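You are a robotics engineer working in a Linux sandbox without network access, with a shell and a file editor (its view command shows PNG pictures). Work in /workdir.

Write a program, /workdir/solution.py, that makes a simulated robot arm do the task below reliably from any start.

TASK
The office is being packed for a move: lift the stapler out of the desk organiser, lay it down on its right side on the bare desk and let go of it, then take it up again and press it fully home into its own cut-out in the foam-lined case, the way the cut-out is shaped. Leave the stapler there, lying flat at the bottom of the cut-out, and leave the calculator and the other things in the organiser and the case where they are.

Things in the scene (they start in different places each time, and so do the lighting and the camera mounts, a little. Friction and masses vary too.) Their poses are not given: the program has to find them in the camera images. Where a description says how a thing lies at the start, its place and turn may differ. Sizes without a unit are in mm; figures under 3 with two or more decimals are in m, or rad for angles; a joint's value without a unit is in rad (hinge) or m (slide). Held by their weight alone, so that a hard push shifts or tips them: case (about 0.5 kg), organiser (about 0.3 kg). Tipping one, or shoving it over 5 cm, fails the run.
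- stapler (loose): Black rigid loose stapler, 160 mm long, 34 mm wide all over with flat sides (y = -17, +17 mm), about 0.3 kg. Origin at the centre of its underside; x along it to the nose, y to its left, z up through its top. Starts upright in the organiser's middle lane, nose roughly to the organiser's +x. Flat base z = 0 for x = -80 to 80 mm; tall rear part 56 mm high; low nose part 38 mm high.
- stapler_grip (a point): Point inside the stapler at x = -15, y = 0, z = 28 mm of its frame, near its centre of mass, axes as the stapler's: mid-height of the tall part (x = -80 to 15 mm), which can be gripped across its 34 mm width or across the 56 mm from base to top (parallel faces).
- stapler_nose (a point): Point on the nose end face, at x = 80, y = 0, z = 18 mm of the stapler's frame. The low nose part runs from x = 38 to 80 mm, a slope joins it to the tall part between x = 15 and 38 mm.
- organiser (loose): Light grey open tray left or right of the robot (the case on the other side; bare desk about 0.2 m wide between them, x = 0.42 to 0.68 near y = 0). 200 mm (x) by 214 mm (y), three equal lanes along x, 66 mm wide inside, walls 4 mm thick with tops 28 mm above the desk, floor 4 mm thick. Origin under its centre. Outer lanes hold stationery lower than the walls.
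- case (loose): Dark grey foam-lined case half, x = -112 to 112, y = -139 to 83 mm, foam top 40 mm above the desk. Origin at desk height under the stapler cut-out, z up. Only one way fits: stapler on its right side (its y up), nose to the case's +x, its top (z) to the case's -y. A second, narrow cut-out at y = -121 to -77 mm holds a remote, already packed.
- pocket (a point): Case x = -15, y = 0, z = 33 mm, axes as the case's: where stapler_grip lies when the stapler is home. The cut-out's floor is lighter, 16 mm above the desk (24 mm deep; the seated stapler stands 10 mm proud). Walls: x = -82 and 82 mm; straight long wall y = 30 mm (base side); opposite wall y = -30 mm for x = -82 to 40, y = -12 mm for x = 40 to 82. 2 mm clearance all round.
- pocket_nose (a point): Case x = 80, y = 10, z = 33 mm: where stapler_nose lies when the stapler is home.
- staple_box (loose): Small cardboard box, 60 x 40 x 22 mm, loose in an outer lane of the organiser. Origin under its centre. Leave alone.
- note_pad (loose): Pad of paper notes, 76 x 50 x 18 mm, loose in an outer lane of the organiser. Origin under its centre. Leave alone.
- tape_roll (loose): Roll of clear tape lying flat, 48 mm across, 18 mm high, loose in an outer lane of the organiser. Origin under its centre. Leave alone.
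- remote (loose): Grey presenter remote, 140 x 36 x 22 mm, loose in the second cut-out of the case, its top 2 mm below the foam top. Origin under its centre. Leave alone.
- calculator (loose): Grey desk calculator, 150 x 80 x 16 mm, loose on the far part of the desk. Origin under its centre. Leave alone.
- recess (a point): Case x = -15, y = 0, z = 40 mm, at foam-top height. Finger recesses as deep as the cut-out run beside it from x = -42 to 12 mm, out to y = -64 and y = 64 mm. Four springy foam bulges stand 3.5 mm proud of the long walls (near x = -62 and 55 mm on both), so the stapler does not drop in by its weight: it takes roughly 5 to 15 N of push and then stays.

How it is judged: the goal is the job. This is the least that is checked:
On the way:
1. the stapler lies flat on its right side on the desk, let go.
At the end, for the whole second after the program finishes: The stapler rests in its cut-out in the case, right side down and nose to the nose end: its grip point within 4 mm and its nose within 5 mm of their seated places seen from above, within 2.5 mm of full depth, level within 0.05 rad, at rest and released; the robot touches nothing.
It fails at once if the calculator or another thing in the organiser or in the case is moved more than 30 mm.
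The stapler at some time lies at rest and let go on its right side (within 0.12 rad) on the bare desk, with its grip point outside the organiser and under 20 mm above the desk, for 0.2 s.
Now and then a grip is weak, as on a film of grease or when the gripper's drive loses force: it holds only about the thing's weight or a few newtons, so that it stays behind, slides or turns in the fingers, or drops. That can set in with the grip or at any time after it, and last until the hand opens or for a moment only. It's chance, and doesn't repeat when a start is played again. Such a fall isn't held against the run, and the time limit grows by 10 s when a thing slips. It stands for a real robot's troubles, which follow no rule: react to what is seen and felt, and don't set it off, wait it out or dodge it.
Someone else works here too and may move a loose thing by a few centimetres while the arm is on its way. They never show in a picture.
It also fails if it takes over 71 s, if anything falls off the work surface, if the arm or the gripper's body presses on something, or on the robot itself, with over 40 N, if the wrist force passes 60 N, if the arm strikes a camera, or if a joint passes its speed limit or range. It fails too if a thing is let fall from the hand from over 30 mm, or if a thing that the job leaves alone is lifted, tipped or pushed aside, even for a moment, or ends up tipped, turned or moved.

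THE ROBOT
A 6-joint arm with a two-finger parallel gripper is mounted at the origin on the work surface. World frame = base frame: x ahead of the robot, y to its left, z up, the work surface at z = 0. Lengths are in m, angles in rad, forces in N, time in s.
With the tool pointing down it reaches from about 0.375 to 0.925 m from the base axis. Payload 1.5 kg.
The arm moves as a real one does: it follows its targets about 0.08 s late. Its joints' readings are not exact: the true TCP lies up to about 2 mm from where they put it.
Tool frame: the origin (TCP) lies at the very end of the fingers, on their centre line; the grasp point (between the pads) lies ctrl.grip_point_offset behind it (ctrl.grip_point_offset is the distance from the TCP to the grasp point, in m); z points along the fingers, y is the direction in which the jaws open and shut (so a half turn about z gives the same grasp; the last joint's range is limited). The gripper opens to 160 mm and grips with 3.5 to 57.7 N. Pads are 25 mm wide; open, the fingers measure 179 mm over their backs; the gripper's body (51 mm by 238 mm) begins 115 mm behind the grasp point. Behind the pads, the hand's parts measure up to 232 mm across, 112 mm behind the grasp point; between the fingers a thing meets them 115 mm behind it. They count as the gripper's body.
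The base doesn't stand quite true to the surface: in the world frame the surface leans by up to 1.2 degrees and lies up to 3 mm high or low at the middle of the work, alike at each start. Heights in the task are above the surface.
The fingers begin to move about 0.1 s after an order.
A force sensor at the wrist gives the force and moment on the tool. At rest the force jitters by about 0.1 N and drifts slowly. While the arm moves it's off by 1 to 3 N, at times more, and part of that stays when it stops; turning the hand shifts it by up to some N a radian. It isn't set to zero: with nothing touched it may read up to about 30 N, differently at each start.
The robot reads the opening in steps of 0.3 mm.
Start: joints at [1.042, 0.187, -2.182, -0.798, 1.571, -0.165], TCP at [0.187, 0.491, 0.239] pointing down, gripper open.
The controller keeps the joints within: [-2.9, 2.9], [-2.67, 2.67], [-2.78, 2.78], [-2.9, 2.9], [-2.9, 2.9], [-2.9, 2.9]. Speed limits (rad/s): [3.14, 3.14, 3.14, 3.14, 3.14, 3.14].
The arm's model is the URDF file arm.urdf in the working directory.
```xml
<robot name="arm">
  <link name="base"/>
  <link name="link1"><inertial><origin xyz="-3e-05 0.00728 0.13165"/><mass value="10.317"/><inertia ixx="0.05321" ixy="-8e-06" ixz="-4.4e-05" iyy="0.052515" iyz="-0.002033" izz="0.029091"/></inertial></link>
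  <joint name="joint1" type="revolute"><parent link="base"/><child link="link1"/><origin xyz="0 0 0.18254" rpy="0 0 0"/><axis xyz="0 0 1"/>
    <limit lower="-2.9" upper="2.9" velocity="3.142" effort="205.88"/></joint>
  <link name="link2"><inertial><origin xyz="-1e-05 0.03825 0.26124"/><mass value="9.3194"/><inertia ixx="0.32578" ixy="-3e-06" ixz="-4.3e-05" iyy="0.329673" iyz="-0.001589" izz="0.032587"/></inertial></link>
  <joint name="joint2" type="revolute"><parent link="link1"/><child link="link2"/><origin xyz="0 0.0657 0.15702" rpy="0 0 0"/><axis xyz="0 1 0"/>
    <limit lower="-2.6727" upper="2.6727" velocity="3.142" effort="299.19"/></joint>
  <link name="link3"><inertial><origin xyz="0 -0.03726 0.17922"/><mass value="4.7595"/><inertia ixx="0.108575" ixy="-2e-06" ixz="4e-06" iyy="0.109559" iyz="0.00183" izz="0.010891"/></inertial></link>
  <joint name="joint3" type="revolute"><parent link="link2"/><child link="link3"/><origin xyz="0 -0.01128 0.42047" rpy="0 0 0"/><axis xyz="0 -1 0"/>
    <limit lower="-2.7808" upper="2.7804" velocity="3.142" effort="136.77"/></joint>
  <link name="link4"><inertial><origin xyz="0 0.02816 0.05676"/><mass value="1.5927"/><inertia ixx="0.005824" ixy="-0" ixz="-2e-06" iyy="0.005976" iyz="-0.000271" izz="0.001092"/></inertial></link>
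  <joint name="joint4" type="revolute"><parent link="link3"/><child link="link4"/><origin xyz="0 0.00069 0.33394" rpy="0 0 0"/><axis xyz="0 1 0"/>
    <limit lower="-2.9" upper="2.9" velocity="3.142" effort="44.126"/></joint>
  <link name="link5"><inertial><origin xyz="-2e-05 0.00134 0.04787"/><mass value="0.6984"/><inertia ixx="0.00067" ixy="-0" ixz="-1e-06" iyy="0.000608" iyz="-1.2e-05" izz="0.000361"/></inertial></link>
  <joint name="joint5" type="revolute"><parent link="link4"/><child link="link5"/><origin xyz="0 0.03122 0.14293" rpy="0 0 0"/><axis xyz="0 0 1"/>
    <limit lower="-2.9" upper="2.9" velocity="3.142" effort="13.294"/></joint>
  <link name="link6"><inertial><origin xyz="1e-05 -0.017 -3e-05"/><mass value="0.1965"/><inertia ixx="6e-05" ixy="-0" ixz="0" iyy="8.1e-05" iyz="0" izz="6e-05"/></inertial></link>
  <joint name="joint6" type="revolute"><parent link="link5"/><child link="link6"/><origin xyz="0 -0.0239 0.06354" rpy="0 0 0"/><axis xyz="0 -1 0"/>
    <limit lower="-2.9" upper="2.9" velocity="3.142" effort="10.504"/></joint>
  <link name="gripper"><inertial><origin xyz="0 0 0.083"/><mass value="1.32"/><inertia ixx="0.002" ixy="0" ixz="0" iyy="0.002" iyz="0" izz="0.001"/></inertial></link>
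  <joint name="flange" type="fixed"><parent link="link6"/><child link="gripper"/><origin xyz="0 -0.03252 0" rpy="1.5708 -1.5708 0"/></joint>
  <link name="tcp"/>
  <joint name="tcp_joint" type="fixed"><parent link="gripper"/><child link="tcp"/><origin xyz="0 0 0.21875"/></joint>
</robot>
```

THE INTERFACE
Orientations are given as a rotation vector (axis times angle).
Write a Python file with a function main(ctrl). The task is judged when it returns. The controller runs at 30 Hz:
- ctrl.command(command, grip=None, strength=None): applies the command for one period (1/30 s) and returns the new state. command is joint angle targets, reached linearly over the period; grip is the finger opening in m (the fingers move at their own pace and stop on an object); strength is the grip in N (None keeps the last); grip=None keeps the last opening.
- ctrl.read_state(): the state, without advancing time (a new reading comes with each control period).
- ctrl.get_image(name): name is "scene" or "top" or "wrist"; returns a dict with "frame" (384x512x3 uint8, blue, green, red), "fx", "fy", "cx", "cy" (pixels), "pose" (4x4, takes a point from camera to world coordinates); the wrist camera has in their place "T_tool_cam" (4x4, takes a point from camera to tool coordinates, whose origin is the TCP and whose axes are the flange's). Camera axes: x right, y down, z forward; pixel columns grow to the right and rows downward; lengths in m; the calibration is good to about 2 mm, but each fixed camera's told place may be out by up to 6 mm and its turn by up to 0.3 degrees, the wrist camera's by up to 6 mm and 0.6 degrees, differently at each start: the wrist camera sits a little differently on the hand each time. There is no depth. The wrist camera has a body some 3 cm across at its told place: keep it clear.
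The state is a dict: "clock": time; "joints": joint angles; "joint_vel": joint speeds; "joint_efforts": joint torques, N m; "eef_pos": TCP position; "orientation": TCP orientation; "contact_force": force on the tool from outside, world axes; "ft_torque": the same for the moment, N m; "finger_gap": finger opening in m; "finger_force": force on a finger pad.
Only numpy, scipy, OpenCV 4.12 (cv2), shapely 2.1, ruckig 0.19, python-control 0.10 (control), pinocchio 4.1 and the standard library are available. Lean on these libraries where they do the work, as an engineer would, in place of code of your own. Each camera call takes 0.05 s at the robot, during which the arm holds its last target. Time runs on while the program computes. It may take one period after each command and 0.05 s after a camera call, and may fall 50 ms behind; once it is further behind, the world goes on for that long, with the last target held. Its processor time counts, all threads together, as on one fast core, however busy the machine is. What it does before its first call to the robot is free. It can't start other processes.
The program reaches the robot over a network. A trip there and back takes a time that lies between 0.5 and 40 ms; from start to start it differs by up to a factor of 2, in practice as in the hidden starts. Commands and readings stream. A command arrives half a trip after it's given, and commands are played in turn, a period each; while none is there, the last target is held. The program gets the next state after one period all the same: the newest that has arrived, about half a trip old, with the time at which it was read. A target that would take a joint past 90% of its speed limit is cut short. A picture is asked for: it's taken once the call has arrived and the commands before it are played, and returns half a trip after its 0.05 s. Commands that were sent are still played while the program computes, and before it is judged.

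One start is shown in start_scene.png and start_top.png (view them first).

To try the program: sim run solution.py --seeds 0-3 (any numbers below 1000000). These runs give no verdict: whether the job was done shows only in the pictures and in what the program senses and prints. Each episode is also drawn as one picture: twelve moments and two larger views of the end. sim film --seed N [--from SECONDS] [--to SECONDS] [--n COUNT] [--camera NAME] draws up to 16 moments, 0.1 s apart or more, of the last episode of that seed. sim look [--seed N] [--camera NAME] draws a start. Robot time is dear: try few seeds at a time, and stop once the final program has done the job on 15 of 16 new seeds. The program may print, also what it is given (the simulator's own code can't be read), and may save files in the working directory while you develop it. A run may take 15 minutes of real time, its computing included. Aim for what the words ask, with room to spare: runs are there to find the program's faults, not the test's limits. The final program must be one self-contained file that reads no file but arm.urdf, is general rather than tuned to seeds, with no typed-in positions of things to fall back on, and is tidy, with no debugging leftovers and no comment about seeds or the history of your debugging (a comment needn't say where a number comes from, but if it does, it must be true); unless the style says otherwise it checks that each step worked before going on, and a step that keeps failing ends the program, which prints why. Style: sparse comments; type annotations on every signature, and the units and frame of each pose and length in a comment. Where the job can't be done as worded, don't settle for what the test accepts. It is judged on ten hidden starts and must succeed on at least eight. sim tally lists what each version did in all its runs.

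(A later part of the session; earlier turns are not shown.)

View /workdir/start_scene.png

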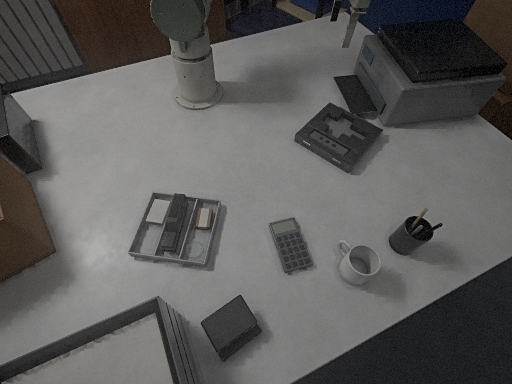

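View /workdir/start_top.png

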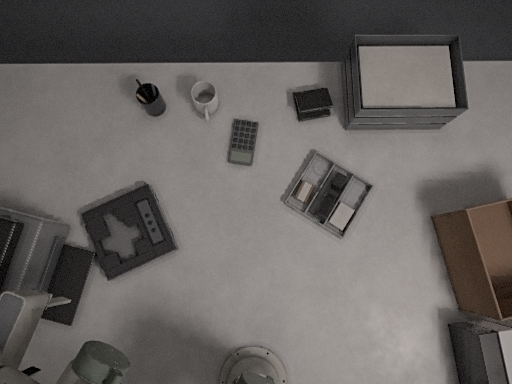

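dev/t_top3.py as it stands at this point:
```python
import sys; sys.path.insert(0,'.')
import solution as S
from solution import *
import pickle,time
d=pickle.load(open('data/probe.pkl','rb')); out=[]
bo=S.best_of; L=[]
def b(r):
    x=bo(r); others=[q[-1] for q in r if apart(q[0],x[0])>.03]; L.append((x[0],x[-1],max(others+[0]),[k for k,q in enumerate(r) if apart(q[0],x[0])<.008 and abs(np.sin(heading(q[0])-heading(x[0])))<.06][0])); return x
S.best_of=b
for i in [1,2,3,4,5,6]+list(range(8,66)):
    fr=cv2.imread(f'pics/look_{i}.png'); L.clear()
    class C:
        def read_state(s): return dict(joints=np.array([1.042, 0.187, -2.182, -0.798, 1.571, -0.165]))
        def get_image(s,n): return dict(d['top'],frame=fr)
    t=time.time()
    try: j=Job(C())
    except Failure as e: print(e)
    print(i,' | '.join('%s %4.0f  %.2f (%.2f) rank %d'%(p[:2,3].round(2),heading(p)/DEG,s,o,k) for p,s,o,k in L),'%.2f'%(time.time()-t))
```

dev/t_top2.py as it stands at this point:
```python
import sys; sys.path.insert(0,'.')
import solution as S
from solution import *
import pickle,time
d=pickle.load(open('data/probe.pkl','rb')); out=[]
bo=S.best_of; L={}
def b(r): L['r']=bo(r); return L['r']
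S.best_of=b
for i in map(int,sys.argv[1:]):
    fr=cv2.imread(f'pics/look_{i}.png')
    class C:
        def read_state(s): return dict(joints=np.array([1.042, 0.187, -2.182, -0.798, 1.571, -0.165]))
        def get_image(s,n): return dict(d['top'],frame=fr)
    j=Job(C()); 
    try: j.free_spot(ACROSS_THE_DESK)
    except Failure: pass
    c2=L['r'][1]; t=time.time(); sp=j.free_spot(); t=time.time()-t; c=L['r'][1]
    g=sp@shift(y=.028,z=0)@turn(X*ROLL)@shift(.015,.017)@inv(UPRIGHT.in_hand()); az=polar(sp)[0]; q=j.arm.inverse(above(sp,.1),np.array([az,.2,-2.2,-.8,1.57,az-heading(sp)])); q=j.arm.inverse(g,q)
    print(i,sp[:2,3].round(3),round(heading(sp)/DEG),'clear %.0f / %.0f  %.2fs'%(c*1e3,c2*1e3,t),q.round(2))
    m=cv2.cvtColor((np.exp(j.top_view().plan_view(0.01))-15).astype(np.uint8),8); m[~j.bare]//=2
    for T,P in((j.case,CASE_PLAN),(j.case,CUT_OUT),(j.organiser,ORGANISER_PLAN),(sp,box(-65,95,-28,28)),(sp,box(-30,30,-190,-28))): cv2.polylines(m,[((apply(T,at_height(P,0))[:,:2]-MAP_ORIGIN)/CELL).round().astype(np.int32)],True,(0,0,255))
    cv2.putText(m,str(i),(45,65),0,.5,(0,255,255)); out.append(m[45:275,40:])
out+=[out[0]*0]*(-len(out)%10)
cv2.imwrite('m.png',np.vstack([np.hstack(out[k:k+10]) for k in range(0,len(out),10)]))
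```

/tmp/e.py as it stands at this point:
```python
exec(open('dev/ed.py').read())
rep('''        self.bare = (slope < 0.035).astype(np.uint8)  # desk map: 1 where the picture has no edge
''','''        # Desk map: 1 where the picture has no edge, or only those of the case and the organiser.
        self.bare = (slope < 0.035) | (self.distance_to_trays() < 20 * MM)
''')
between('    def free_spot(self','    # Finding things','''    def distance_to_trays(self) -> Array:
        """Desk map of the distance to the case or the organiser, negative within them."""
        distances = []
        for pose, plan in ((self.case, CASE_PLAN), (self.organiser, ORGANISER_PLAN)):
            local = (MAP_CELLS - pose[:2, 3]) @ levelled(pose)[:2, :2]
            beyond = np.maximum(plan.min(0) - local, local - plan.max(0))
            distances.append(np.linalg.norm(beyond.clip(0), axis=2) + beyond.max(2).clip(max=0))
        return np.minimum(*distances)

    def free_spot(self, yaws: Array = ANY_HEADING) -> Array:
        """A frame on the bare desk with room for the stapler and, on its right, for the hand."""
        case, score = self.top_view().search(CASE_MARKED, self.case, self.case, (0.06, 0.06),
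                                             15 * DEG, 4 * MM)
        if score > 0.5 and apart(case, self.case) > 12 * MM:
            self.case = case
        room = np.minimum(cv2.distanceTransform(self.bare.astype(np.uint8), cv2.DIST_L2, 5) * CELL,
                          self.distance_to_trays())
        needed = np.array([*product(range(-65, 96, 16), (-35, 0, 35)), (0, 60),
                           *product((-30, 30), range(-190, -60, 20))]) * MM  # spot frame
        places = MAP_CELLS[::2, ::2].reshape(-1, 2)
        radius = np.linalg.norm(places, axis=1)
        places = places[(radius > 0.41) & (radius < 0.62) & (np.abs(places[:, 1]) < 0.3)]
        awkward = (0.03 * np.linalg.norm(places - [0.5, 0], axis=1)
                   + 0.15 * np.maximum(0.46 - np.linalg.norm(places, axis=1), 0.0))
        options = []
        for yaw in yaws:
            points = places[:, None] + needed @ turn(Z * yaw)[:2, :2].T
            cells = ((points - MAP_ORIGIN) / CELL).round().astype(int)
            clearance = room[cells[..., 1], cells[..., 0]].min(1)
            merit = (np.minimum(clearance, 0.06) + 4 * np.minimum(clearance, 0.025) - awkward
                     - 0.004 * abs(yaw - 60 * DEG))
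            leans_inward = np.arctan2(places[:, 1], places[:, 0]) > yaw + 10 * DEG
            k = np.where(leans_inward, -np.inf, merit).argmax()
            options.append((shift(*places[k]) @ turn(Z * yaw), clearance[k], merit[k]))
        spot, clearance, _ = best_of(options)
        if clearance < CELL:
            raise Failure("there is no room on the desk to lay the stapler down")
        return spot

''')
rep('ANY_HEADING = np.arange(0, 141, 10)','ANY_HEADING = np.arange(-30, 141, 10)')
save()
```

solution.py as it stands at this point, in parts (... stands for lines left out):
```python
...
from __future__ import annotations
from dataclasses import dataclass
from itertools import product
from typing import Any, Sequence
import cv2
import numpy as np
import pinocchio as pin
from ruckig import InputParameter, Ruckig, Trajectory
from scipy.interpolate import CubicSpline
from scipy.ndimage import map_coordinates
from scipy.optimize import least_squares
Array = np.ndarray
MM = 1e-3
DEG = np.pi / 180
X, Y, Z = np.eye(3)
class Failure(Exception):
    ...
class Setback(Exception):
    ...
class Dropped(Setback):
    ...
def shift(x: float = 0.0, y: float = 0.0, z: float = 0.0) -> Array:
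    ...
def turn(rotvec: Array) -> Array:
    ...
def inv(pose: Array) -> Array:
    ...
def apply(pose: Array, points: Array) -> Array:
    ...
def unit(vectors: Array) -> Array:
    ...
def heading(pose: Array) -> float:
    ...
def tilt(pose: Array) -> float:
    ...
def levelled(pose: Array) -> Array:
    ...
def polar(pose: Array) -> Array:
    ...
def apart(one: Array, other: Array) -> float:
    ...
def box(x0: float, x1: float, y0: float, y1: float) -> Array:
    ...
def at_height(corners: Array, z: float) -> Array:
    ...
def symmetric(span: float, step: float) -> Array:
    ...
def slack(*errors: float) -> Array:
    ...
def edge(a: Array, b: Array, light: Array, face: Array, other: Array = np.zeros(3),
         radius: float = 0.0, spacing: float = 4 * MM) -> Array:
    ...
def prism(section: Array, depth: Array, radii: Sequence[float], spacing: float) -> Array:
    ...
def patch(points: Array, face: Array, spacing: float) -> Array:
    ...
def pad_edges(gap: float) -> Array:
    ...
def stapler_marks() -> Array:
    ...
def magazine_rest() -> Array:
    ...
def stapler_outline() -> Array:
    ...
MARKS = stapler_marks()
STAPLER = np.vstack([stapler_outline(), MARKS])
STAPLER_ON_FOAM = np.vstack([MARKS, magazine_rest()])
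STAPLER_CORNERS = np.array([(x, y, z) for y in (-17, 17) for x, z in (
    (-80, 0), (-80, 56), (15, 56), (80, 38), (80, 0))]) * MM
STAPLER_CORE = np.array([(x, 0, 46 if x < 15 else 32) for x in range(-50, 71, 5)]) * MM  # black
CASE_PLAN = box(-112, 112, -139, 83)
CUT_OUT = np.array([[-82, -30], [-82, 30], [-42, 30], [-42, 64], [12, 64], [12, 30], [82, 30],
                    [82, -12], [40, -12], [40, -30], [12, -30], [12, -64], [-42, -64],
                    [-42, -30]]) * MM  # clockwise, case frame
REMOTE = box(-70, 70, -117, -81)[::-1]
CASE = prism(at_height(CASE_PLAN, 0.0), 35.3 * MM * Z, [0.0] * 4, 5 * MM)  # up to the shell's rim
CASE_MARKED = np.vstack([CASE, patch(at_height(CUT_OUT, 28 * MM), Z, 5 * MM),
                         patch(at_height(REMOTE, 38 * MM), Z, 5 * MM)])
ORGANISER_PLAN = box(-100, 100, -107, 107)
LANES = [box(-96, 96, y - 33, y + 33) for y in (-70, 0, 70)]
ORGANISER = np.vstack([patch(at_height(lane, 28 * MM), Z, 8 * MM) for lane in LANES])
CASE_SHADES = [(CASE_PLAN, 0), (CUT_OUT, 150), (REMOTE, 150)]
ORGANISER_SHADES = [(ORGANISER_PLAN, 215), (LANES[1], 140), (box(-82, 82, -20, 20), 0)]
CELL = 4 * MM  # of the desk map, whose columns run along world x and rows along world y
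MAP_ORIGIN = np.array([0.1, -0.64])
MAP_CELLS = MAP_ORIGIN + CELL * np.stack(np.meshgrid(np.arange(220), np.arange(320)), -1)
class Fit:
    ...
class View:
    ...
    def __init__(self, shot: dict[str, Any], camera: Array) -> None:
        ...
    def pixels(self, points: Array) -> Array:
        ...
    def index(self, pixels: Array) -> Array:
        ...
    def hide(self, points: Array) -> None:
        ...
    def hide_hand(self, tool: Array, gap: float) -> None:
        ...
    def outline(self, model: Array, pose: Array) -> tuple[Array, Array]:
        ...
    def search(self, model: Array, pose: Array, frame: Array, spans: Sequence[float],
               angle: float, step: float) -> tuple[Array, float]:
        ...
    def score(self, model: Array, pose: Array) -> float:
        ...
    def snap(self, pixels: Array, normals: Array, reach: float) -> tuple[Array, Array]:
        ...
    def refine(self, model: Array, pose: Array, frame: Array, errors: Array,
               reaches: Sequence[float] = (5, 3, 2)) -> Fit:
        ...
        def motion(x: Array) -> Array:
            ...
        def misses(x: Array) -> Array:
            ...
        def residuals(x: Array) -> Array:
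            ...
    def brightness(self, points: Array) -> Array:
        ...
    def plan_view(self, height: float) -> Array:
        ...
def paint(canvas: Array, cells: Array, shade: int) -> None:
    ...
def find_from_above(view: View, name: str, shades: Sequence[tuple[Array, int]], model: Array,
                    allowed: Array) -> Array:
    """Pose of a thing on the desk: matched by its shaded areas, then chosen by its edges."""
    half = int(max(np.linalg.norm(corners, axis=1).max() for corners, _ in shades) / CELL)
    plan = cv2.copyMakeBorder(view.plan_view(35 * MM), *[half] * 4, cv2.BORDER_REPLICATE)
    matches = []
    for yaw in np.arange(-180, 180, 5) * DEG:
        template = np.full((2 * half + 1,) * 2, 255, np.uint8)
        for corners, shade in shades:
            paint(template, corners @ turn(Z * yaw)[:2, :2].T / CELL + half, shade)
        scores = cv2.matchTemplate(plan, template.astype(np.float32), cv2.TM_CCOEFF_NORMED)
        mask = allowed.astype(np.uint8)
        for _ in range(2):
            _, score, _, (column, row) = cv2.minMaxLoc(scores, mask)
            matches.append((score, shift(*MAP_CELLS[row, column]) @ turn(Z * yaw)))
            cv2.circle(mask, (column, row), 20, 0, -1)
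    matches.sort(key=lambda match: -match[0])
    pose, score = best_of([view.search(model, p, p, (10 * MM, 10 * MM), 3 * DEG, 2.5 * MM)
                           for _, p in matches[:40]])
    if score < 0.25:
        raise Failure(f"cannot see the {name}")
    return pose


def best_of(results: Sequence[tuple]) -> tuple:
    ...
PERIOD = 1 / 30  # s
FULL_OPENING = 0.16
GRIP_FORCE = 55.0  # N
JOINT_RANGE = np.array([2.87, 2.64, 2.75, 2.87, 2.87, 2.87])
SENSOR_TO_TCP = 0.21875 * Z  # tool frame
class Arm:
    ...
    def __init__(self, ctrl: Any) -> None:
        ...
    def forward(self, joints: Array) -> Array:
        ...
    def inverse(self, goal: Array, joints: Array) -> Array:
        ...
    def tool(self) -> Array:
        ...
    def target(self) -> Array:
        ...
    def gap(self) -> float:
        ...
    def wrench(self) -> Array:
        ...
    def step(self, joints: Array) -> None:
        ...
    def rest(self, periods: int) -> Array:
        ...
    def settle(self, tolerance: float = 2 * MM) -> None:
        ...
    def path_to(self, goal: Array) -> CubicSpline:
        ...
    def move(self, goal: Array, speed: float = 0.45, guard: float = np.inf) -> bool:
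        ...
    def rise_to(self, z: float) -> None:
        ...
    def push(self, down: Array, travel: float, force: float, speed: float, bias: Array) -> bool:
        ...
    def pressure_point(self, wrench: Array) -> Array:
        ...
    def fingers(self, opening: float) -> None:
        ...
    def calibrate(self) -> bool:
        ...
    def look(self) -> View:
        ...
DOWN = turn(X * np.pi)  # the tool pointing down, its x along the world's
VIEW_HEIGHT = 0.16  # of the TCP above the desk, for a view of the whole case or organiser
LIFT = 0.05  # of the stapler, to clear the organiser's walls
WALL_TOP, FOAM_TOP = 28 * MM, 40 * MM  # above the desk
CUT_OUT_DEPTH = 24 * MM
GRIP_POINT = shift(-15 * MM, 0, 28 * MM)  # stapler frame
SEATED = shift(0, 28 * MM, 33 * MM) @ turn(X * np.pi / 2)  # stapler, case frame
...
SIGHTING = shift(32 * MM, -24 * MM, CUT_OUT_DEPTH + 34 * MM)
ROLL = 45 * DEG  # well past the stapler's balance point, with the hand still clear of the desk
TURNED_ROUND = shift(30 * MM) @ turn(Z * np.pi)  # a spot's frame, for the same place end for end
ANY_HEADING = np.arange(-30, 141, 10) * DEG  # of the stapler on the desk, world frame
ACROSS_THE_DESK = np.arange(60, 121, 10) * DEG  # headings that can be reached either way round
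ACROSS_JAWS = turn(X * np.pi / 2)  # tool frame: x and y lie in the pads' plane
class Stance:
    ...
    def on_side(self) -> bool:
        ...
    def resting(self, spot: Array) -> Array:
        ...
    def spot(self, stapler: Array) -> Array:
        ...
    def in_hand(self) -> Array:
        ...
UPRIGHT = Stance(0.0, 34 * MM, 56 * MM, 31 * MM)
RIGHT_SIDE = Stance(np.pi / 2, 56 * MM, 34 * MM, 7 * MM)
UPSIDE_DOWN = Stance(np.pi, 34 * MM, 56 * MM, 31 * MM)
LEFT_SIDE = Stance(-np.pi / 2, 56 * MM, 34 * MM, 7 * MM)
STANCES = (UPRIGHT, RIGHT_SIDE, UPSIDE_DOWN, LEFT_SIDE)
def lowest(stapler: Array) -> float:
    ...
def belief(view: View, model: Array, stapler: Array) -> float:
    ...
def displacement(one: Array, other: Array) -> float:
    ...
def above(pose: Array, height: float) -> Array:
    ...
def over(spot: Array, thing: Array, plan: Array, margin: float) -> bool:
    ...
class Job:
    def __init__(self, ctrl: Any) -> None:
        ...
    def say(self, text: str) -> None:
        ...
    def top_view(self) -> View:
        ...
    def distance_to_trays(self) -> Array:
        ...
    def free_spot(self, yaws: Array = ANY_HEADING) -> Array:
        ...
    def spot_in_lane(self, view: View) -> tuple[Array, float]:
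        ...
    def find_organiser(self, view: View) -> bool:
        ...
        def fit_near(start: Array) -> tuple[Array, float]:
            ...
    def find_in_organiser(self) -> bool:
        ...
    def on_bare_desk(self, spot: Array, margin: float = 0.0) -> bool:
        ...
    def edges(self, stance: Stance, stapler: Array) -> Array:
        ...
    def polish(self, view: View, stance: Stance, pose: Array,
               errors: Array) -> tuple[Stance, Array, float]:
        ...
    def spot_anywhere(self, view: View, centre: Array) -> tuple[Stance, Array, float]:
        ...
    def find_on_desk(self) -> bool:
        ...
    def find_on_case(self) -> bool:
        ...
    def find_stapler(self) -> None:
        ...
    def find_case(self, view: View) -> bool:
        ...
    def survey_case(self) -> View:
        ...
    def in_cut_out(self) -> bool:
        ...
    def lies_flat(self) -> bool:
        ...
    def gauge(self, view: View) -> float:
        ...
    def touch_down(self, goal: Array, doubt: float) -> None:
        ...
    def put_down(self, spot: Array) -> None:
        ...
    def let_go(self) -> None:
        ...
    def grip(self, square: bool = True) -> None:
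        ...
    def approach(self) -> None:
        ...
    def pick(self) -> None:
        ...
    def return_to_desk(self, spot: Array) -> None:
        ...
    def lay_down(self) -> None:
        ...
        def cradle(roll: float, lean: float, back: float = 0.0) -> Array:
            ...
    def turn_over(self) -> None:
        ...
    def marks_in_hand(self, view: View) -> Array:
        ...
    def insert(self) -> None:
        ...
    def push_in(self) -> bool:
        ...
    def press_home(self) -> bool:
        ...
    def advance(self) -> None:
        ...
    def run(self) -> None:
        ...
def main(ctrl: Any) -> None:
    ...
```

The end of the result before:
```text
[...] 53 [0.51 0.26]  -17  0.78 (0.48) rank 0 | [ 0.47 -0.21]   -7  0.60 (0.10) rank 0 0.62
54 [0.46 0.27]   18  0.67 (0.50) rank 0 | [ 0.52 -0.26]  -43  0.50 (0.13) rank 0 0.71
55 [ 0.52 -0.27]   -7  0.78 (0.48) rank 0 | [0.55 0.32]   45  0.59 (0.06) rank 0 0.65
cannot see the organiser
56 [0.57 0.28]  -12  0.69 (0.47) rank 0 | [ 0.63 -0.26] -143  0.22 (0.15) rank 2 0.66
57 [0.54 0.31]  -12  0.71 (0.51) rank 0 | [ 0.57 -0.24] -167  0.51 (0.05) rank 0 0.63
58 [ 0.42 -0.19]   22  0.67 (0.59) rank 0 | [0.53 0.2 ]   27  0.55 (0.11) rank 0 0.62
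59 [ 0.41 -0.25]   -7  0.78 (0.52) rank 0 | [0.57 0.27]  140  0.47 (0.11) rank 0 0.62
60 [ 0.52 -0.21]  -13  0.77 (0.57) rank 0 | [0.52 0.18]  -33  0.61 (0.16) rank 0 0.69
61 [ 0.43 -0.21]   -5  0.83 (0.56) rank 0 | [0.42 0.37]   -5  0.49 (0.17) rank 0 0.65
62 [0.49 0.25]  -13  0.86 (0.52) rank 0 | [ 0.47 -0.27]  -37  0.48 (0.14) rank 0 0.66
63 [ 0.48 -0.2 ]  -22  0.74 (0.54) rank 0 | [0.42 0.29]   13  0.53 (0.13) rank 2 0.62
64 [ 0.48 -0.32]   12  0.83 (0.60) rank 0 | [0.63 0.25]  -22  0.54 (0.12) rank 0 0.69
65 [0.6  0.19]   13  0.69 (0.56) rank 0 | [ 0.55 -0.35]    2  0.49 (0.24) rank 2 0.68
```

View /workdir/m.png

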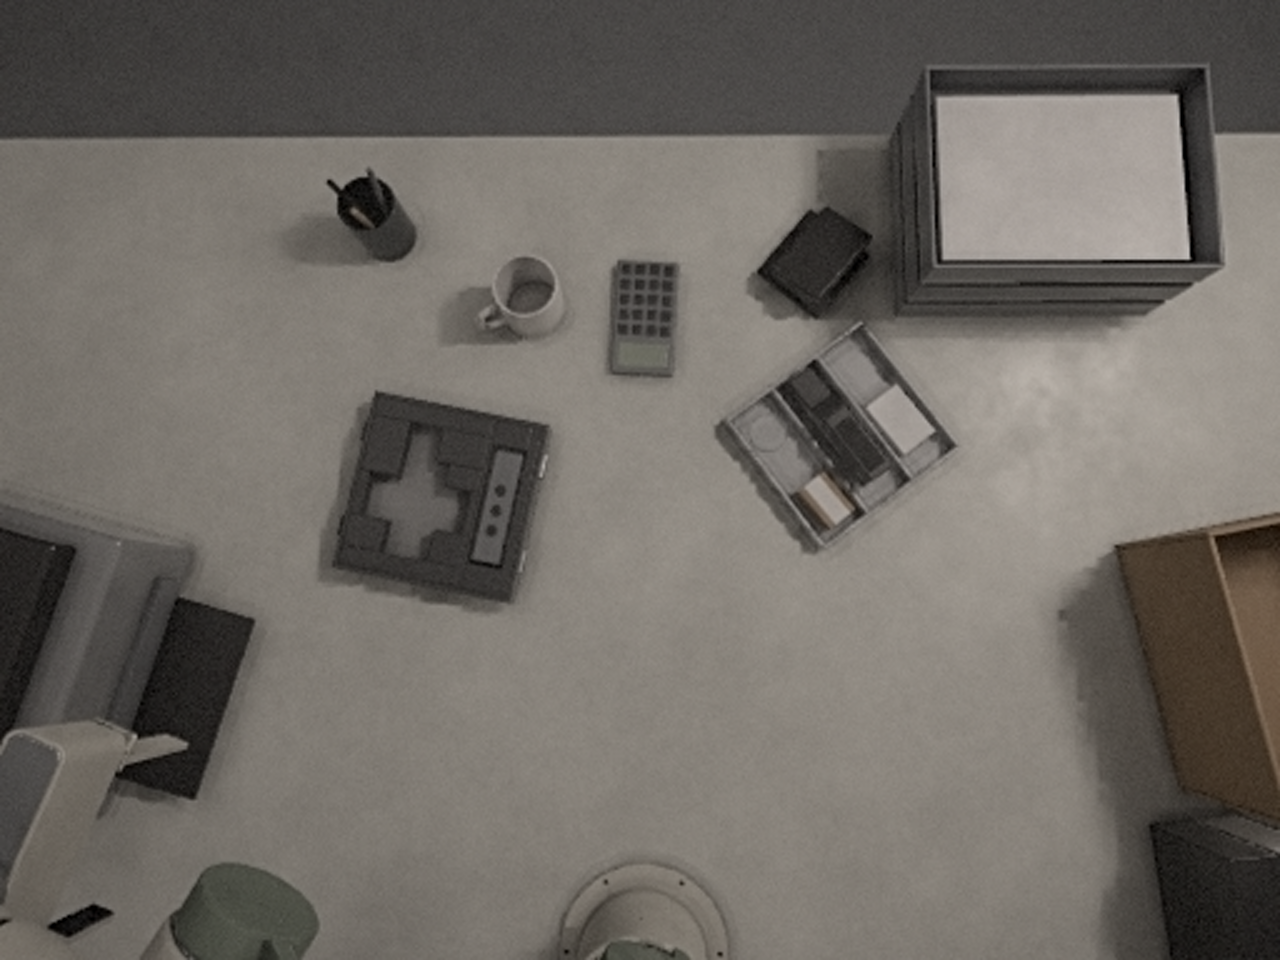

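```bash
cd /workdir && cat > /tmp/e.py <<'EOF'
exec(open('dev/ed.py').read())
rep('''    pose, score = best_of([view.search(model, p, p, (10 * MM, 10 * MM), 3 * DEG, 2.5 * MM)
                           for _, p in matches[:40]])
    if score < 0.25:''','''    rough = sorted((view.search(model, p, p, (25 * MM, 15 * MM), 4 * DEG, 2.5 * MM)
                    for _, p in matches[:40]), key=lambda result: -result[-1])
    fine = [view.refine(model, p, p, slack(3, 3, 15, 0.5, 0.5, 2), (2,)).pose for p, _ in rough[:8]]
    pose, score = best_of([(coarse, view.score(model, p)) for p, (coarse, _) in zip(fine, rough)])
    if score < 0.25:''')
rep('''        awkward = (0.03 * np.linalg.norm(places - [0.5, 0], axis=1)
                   + 0.15 * np.maximum''','''        awkward = (0.05 * np.linalg.norm(places - [0.5, 0], axis=1)
                   + 0.25 * np.maximum''')
rep('np.minimum(clearance, 0.06) + 4','np.minimum(clearance, 0.05) + 4')
save()
EOF
python3 /tmp/e.py; python3 dev/t_top3.py
```

```text
1 [ 0.59 -0.2 ]   23  0.81 (0.53) rank 0 | [0.61 0.25]  151  0.48 (0.00) rank 2 1.78
2 [0.44 0.22]  -19  0.70 (0.52) rank 0 | [ 0.57 -0.2 ]  156  0.62 (0.00) rank 0 1.73
3 [ 0.54 -0.36]    6  0.75 (0.51) rank 1 | [0.49 0.26]  -36  0.51 (0.34) rank 0 1.81
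4 [0.54 0.25]  -24  0.75 (0.56) rank 0 | [ 0.5  -0.24]  146  0.51 (0.00) rank 2 1.82
5 [ 0.39 -0.24]  -12  0.75 (0.57) rank 0 | [0.57 0.26]  155  0.57 (0.00) rank 0 1.76
6 [0.53 0.28]  -11  0.80 (0.52) rank 0 | [ 0.46 -0.22]   -1  0.44 (0.00) rank 0 1.86
8 [ 0.42 -0.2 ]  -17  0.74 (0.52) rank 0 | [0.46 0.28] -169  0.63 (0.00) rank 0 1.82
9 [0.58 0.28]   11  0.76 (0.51) rank 0 | [ 0.55 -0.28]  172  0.64 (0.00) rank 0 1.94
10 [ 0.6  -0.18]   14  0.79 (0.54) rank 0 | [0.52 0.21] -151  0.44 (0.00) rank 2 1.85
11 [0.59 0.29]  -21  0.72 (0.54) rank 0 | [ 0.45 -0.35]   21  0.59 (0.00) rank 0 1.85
12 [0.52 0.23]  -24  0.71 (0.56) rank 0 | [ 0.38 -0.38]  158  0.60 (0.00) rank 0 1.84
13 [ 0.41 -0.19]  -17  0.61 (0.49) rank 0 | [0.62 0.28]  136  0.58 (0.00) rank 0 1.88
14 [ 0.41 -0.24]  -13  0.77 (0.51) rank 0 | [0.53 0.32]  -21  0.45 (0.00) rank 0 1.94
15 [ 0.51 -0.28]   14  0.70 (0.55) rank 0 | [0.55 0.2 ]   17  0.62 (0.00) rank 0 1.90
16 [0.48 0.35]  -24  0.75 (0.50) rank 0 | [ 0.48 -0.38]  -26  0.47 (0.00) rank 0 1.77
17 [ 0.46 -0.39]   -8  0.65 (0.51) rank 0 | [0.5  0.23] -156  0.66 (0.00) rank 0 1.84
18 [0.56 0.27]  -11  0.72 (0.49) rank 0 | [ 0.55 -0.31]   26  0.58 (0.00) rank 6 1.86
19 [ 0.57 -0.33]  -25  0.77 (0.54) rank 0 | [0.48 0.36] -176  0.58 (0.00) rank 0 1.91
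20 [ 0.39 -0.23]  -23  0.65 (0.54) rank 0 | [0.53 0.25]  -25  0.57 (0.00) rank 0 1.89
21 [ 0.5  -0.27]   -2  0.65 (0.46) rank 0 | [0.48 0.2 ]   11  0.64 (0.00) rank 2 1.89
22 [0.45 0.35]  -19  0.64 (0.45) rank 0 | [ 0.58 -0.13] -179  0.54 (0.00) rank 0 1.86
23 [ 0.51 -0.25]   11  0.76 (0.54) rank 1 | [0.53 0.36] -136  0.64 (0.00) rank 0 1.92
24 [0.51 0.33]  -26  0.75 (0.54) rank 3 | [ 0.55 -0.31]  -24  0.45 (0.00) rank 0 2.04
25 [ 0.58 -0.22]   -2  0.76 (0.51) rank 0 | [0.48 0.18]  -56  0.52 (0.00) rank 2 2.03
26 [0.57 0.21]  -19  0.70 (0.51) rank 3 | [ 0.5  -0.21] -154  0.52 (0.00) rank 0 1.88
27 [ 0.6  -0.19]   18  0.80 (0.52) rank 0 | [0.46 0.17]   15  0.61 (0.00) rank 0 1.88
28 [0.59 0.24]  -14  0.86 (0.54) rank 0 | [ 0.56 -0.27]    5  0.49 (0.00) rank 0 1.86
29 [0.53 0.31]   -1  0.84 (0.53) rank 0 | [ 0.43 -0.16]  166  0.52 (0.00) rank 0 1.93
30 [0.5  0.34]    4  0.75 (0.51) rank 3 | [ 0.43 -0.17] -169  0.60 (0.00) rank 0 2.01
31 [0.52 0.19]  -13  0.74 (0.52) rank 0 | [ 0.49 -0.18]   -4  0.55 (0.38) rank 0 1.97
32 [0.51 0.26]  -15  0.64 (0.46) rank 0 | [ 0.43 -0.27]  176  0.63 (0.00) rank 6 1.96
33 [0.6  0.21]  -14  0.74 (0.55) rank 0 | [ 0.5  -0.35]  156  0.65 (0.00) rank 0 1.86
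34 [0.52 0.21]   -4  0.82 (0.52) rank 3 | [ 0.57 -0.26] -156  0.49 (0.00) rank 0 1.80
35 [0.46 0.33]    6  0.75 (0.54) rank 0 | [ 0.48 -0.32]  163  0.59 (0.00) rank 0 1.87
36 [0.53 0.28]    1  0.75 (0.49) rank 0 | [ 0.62 -0.15]   52  0.51 (0.00) rank 0 1.80
37 [ 0.55 -0.31]  -26  0.67 (0.48) rank 0 | [0.6  0.18]   20  0.52 (0.00) rank 0 1.80
38 [ 0.38 -0.29]    7  0.82 (0.50) rank 0 | [0.48 0.25] -163  0.57 (0.00) rank 0 1.74
39 [0.47 0.29]    4  0.77 (0.49) rank 0 | [ 0.57 -0.3 ]  169  0.55 (0.00) rank 6 1.68
40 [ 0.52 -0.37]   16  0.72 (0.50) rank 0 | [0.52 0.17]    4  0.57 (0.00) rank 0 1.73
41 [ 0.5  -0.15]   -4  0.79 (0.57) rank 1 | [0.58 0.31]  152  0.46 (0.00) rank 0 1.79
42 [0.43 0.22]   14  0.69 (0.49) rank 3 | [ 0.57 -0.23]   -6  0.47 (0.00) rank 0 1.81
43 [0.54 0.29]   17  0.67 (0.47) rank 0 | [ 0.47 -0.26]   23  0.56 (0.00) rank 0 1.80
44 [0.59 0.36]    6  0.73 (0.47) rank 0 | [ 0.62 -0.25]    6  0.62 (0.00) rank 2 1.81
45 [0.48 0.43]   11  0.77 (0.52) rank 0 | [ 0.53 -0.28] -176  0.47 (0.00) rank 0 1.87
46 [0.58 0.34]   11  0.52 (0.38) rank 0 | [ 0.48 -0.32]  -51  0.62 (0.00) rank 0 1.81
47 [ 0.42 -0.37]   24  0.68 (0.52) rank 0 | [0.59 0.28]  -19  0.55 (0.00) rank 0 1.81
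48 [ 0.49 -0.33]   21  0.68 (0.55) rank 0 | [0.51 0.24] -156  0.63 (0.00) rank 0 1.84
49 [0.45 0.18]    8  0.72 (0.50) rank 0 | [ 0.5  -0.29]  158  0.64 (0.00) rank 0 1.80
50 [ 0.51 -0.25]   21  0.77 (0.50) rank 0 | [0.63 0.18]  151  0.51 (0.00) rank 2 1.86
51 [ 0.46 -0.2 ]   -9  0.77 (0.54) rank 0 | [0.52 0.26] -155  0.51 (0.00) rank 0 1.87
52 [ 0.47 -0.15]  -21  0.69 (0.51) rank 0 | [0.47 0.27] -172  0.56 (0.00) rank 0 1.87
53 [0.5  0.26]  -14  0.67 (0.51) rank 0 | [ 0.47 -0.21]   -6  0.63 (0.00) rank 0 1.84
54 [0.45 0.27]   21  0.63 (0.48) rank 0 | [ 0.52 -0.26]  -44  0.51 (0.00) rank 0 1.73
55 [ 0.53 -0.27]  -11  0.75 (0.49) rank 1 | [0.55 0.32]   45  0.59 (0.00) rank 0 1.79
56 [0.57 0.28]  -12  0.72 (0.48) rank 0 | [ 0.63 -0.27] -145  0.42 (0.22) rank 0 1.78
57 [0.54 0.31]  -11  0.66 (0.52) rank 0 | [ 0.57 -0.24] -166  0.51 (0.00) rank 0 1.77
58 [ 0.42 -0.19]   24  0.68 (0.53) rank 0 | [0.53 0.2 ] -149  0.57 (0.00) rank 2 1.80
59 [ 0.41 -0.25]   -4  0.75 (0.52) rank 0 | [0.57 0.27]  141  0.56 (0.32) rank 0 1.80
60 [ 0.52 -0.21]  -14  0.76 (0.50) rank 0 | [0.52 0.18]  144  0.63 (0.00) rank 0 1.72
61 [ 0.43 -0.21]   -4  0.84 (0.57) rank 0 | [0.42 0.37]   -6  0.55 (0.00) rank 0 1.90
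62 [0.49 0.25]  -16  0.81 (0.54) rank 0 | [ 0.47 -0.27]  144  0.54 (0.00) rank 0 1.90
63 [ 0.48 -0.2 ]  -22  0.76 (0.51) rank 0 | [0.42 0.29] -164  0.59 (0.00) rank 0 1.90
64 [ 0.48 -0.32]   16  0.76 (0.59) rank 3 | [0.64 0.25]  161  0.60 (0.00) rank 0 1.94
65 [0.6  0.19]   13  0.64 (0.56) rank 0 | [ 0.56 -0.35]   -1  0.50 (0.00) rank 0 1.96
```

```bash
cd /workdir && cat > /tmp/e.py <<'EOF'
exec(open('dev/ed.py').read())
rep('matches[:40]), key','matches[:26]), key')
rep('''    fine = [view.refine(model, p, p, slack(3, 3, 15, 0.5, 0.5, 2), (2,)).pose for p, _ in rough[:8]]
    pose, score = best_of([(coarse, view.score(model, p)) for p, (coarse, _) in zip(fine, rough)])
''','''    fine = [view.refine(model, p, p, slack(3, 3, 6, 0.3, 0.3, 2), (2,)).pose for p, _ in rough[:6]]
    pose, score = best_of([(p, view.score(model, p)) for p in fine])
''')
rep('''        raise Failure(f"cannot see the {name}")
    return pose
''','''        raise Failure(f"cannot see the {name}")
    return shift(*pose[:2, 3]) @ turn(Z * heading(pose))
''')
save()
EOF
python3 /tmp/e.py; python3 dev/t_top3.py | awk '{print}' > /tmp/top.txt; sed -n '1,3p;/^4[0-9]\|^56\|^20\|^65\|^58/p' /tmp/top.txt; grep -c cannot /tmp/top.txt; python3 dev/t_top2.py $(seq 26 65)
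```

View /workdir/m.png

```text
1 [ 0.6 -0.2]   23  0.82 (0.53) rank 0 | [0.61 0.25]  147  0.47 (0.00) rank 0 1.36
2 [0.44 0.22]  -22  0.71 (0.51) rank 0 | [ 0.57 -0.2 ]  -26  0.62 (0.00) rank 0 1.33
3 [ 0.54 -0.36]    2  0.75 (0.51) rank 0 | [0.49 0.26]  143  0.49 (0.00) rank 0 1.40
20 [ 0.39 -0.23]  -24  0.65 (0.53) rank 0 | [0.53 0.25]  -26  0.57 (0.00) rank 0 1.24
40 [ 0.52 -0.36]   13  0.73 (0.46) rank 0 | [0.52 0.17]    5  0.57 (0.00) rank 0 1.25
41 [ 0.5  -0.15]   -8  0.80 (0.50) rank 0 | [0.57 0.3 ]  -28  0.42 (0.00) rank 0 1.21
42 [0.43 0.22]   19  0.69 (0.49) rank 0 | [ 0.57 -0.23]   -4  0.47 (0.00) rank 0 1.21
43 [0.54 0.29]   16  0.67 (0.00) rank 0 | [ 0.47 -0.27]   23  0.55 (0.00) rank 0 1.20
44 [0.59 0.36]    4  0.72 (0.46) rank 0 | [ 0.62 -0.26]    2  0.60 (0.00) rank 0 1.25
45 [0.48 0.43]    8  0.75 (0.52) rank 0 | [ 0.53 -0.28]    5  0.46 (0.00) rank 0 1.19
46 [0.58 0.34]    9  0.51 (0.40) rank 0 | [ 0.48 -0.32]  -50  0.60 (0.00) rank 0 1.16
47 [ 0.41 -0.37]   25  0.67 (0.53) rank 0 | [0.59 0.28]  -20  0.54 (0.00) rank 0 1.15
48 [ 0.49 -0.33]   21  0.68 (0.55) rank 0 | [0.51 0.25] -154  0.63 (0.00) rank 0 1.19
49 [0.45 0.18]    7  0.73 (0.50) rank 0 | [ 0.5  -0.29]  157  0.63 (0.00) rank 0 1.18
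56 [0.57 0.27]  -12  0.70 (0.47) rank 0 | [ 0.63 -0.27] -145  0.28 (0.00) rank 0 1.19
58 [ 0.42 -0.19]   24  0.68 (0.54) rank 0 | [0.53 0.2 ]   28  0.57 (0.00) rank 0 1.17
65 [0.6  0.19]   12  0.68 (0.56) rank 0 | [ 0.55 -0.34]    1  0.50 (0.00) rank 0 1.18
0
26 [0.348 0.288] 140 clear 51 / 49  0.13s [ 0.6   0.74 -1.8  -0.21  1.38 -1.76]
27 [ 0.34  -0.296] 50 clear 49 / 54  0.13s [-0.85  0.74 -1.79 -0.19  1.46 -1.68]
28 [ 0.412 -0.024] 70 clear 44 / 44  0.12s [-0.29  0.69 -1.94 -0.27  1.61 -1.53]
29 [0.556 0.04 ] 120 clear 32 / 32  0.13s [ 0.06  0.89 -1.47 -0.06  1.25 -1.91]
30 [0.532 0.056] 30 clear 39 / 25  0.13s [-0.29  0.77 -1.86 -0.43  2.08 -0.98]
31 [0.292 0.296] 130 clear 50 / 32  0.14s [ 0.62  0.7  -1.91 -0.26  1.51 -1.63]
32 [ 0.452 -0.048] 70 clear 46 / 46  0.14s [-0.31  0.74 -1.79 -0.18  1.6  -1.54]
33 [ 0.46  -0.072] 60 clear 51 / 51  0.14s [-0.39  0.75 -1.77 -0.17  1.66 -1.48]
34 [ 0.308 -0.296] 50 clear 50 / 41  0.13s [-0.89  0.71 -1.88 -0.24  1.44 -1.71]
35 [ 0.492 -0.008] 50 clear 54 / 52  0.13s [-0.33  0.76 -1.77 -0.21  1.83 -1.3 ]
36 [ 0.372 -0.28 ] 60 clear 53 / 53  0.13s [-0.75  0.77 -1.75 -0.17  1.41 -1.73]
37 [ 0.548 -0.096] 80 clear 39 / 39  0.13s [-0.29  0.91 -1.39  0.05  1.49 -1.65]
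38 [ 0.5   -0.008] 60 clear 56 / 56  0.13s [-0.28  0.79 -1.68 -0.13  1.74 -1.4 ]
39 [0.468 0.   ] 60 clear 51 / 51  0.14s [-0.28  0.75 -1.8  -0.2   1.74 -1.4 ]
40 [ 0.428 -0.168] 130 clear 53 / 49  0.13s [-0.25  0.73 -2.11 -0.74  0.96 -2.35]
41 [0.452 0.064] 70 clear 53 / 53  0.13s [-0.13  0.73 -1.83 -0.22  1.72 -1.42]
42 [ 0.3   -0.296] 50 clear 49 / 33  0.13s [-0.9   0.71 -1.9  -0.26  1.43 -1.71]
43 [ 0.508 -0.024] 50 clear 43 / 40  0.13s [-0.34  0.79 -1.7  -0.17  1.82 -1.31]
44 [0.46  0.024] 60 clear 52 / 52  0.13s [-0.25  0.73 -1.84 -0.23  1.77 -1.37]
45 [0.46  0.048] 50 clear 53 / 51  0.13s [-0.25  0.71 -1.91 -0.32  1.88 -1.25]
46 [0.5 0. ] 50 clear 65 / 54  0.13s [-0.31  0.77 -1.75 -0.2   1.84 -1.29]
47 [0.5 0. ] 60 clear 52 / 52  0.13s [-0.27  0.79 -1.69 -0.14  1.75 -1.39]
48 [ 0.508 -0.008] 50 clear 50 / 50  0.13s [-0.32  0.79 -1.71 -0.18  1.84 -1.3 ]
49 [ 0.58  -0.088] 50 clear 35 / 25  0.14s [-0.39  0.93 -1.36  0.04  1.79 -1.35]
50 [ 0.428 -0.056] 90 clear 48 / 48  0.14s [-0.24  0.72 -1.87 -0.24  1.41 -1.74]
51 [ 0.564 -0.032] 140 clear 39 / 26  0.13s [ 0.02  0.85 -1.68 -0.38  1.01 -2.25]
52 [0.516 0.024] 130 clear 41 / 35  0.14s [ 0.08  0.81 -1.71 -0.26  1.15 -2.04]
53 [ 0.548 -0.008] 40 clear 18 / 16  0.13s [-0.34  0.82 -1.65 -0.19  1.94 -1.18]
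54 [0.5   0.024] 40 clear 35 / 26  0.14s [-0.32  0.75 -1.85 -0.32  1.95 -1.16]
55 [0.476 0.   ] 50 clear 50 / 49  0.13s [-0.32  0.74 -1.83 -0.25  1.83 -1.3 ]
56 [ 0.46  -0.024] 100 clear 55 / 55  0.14s [-0.13  0.76 -1.78 -0.2   1.36 -1.79]
57 [0.42  0.008] 80 clear 48 / 48  0.14s [-0.18  0.7  -1.9  -0.25  1.56 -1.58]
58 [ 0.604 -0.112] 20 clear 25 / 26  0.14s [-0.52  0.9  -1.52 -0.19  2.05 -1.03]
59 [ 0.468 -0.008] 60 clear 56 / 56  0.13s [-0.29  0.75 -1.79 -0.2   1.73 -1.41]
60 [0.324 0.296] 130 clear 39 / 34  0.15s [ 0.59  0.73 -1.83 -0.21  1.49 -1.65]
61 [0.5 0. ] 60 clear 56 / 56  0.15s [-0.27  0.79 -1.69 -0.14  1.75 -1.39]
62 [ 0.556 -0.056] 40 clear 48 / 39  0.13s [-0.4   0.85 -1.57 -0.12  1.9  -1.23]
63 [0.492 0.008] 130 clear 52 / 47  0.14s [ 0.06  0.77 -1.81 -0.33  1.13 -2.06]
64 [0.5 0. ] 60 clear 55 / 55  0.14s [-0.27  0.79 -1.69 -0.14  1.75 -1.39]
65 [ 0.452 -0.096] 100 clear 49 / 49  0.14s [-0.24  0.75 -1.81 -0.25  1.28 -1.87]
```

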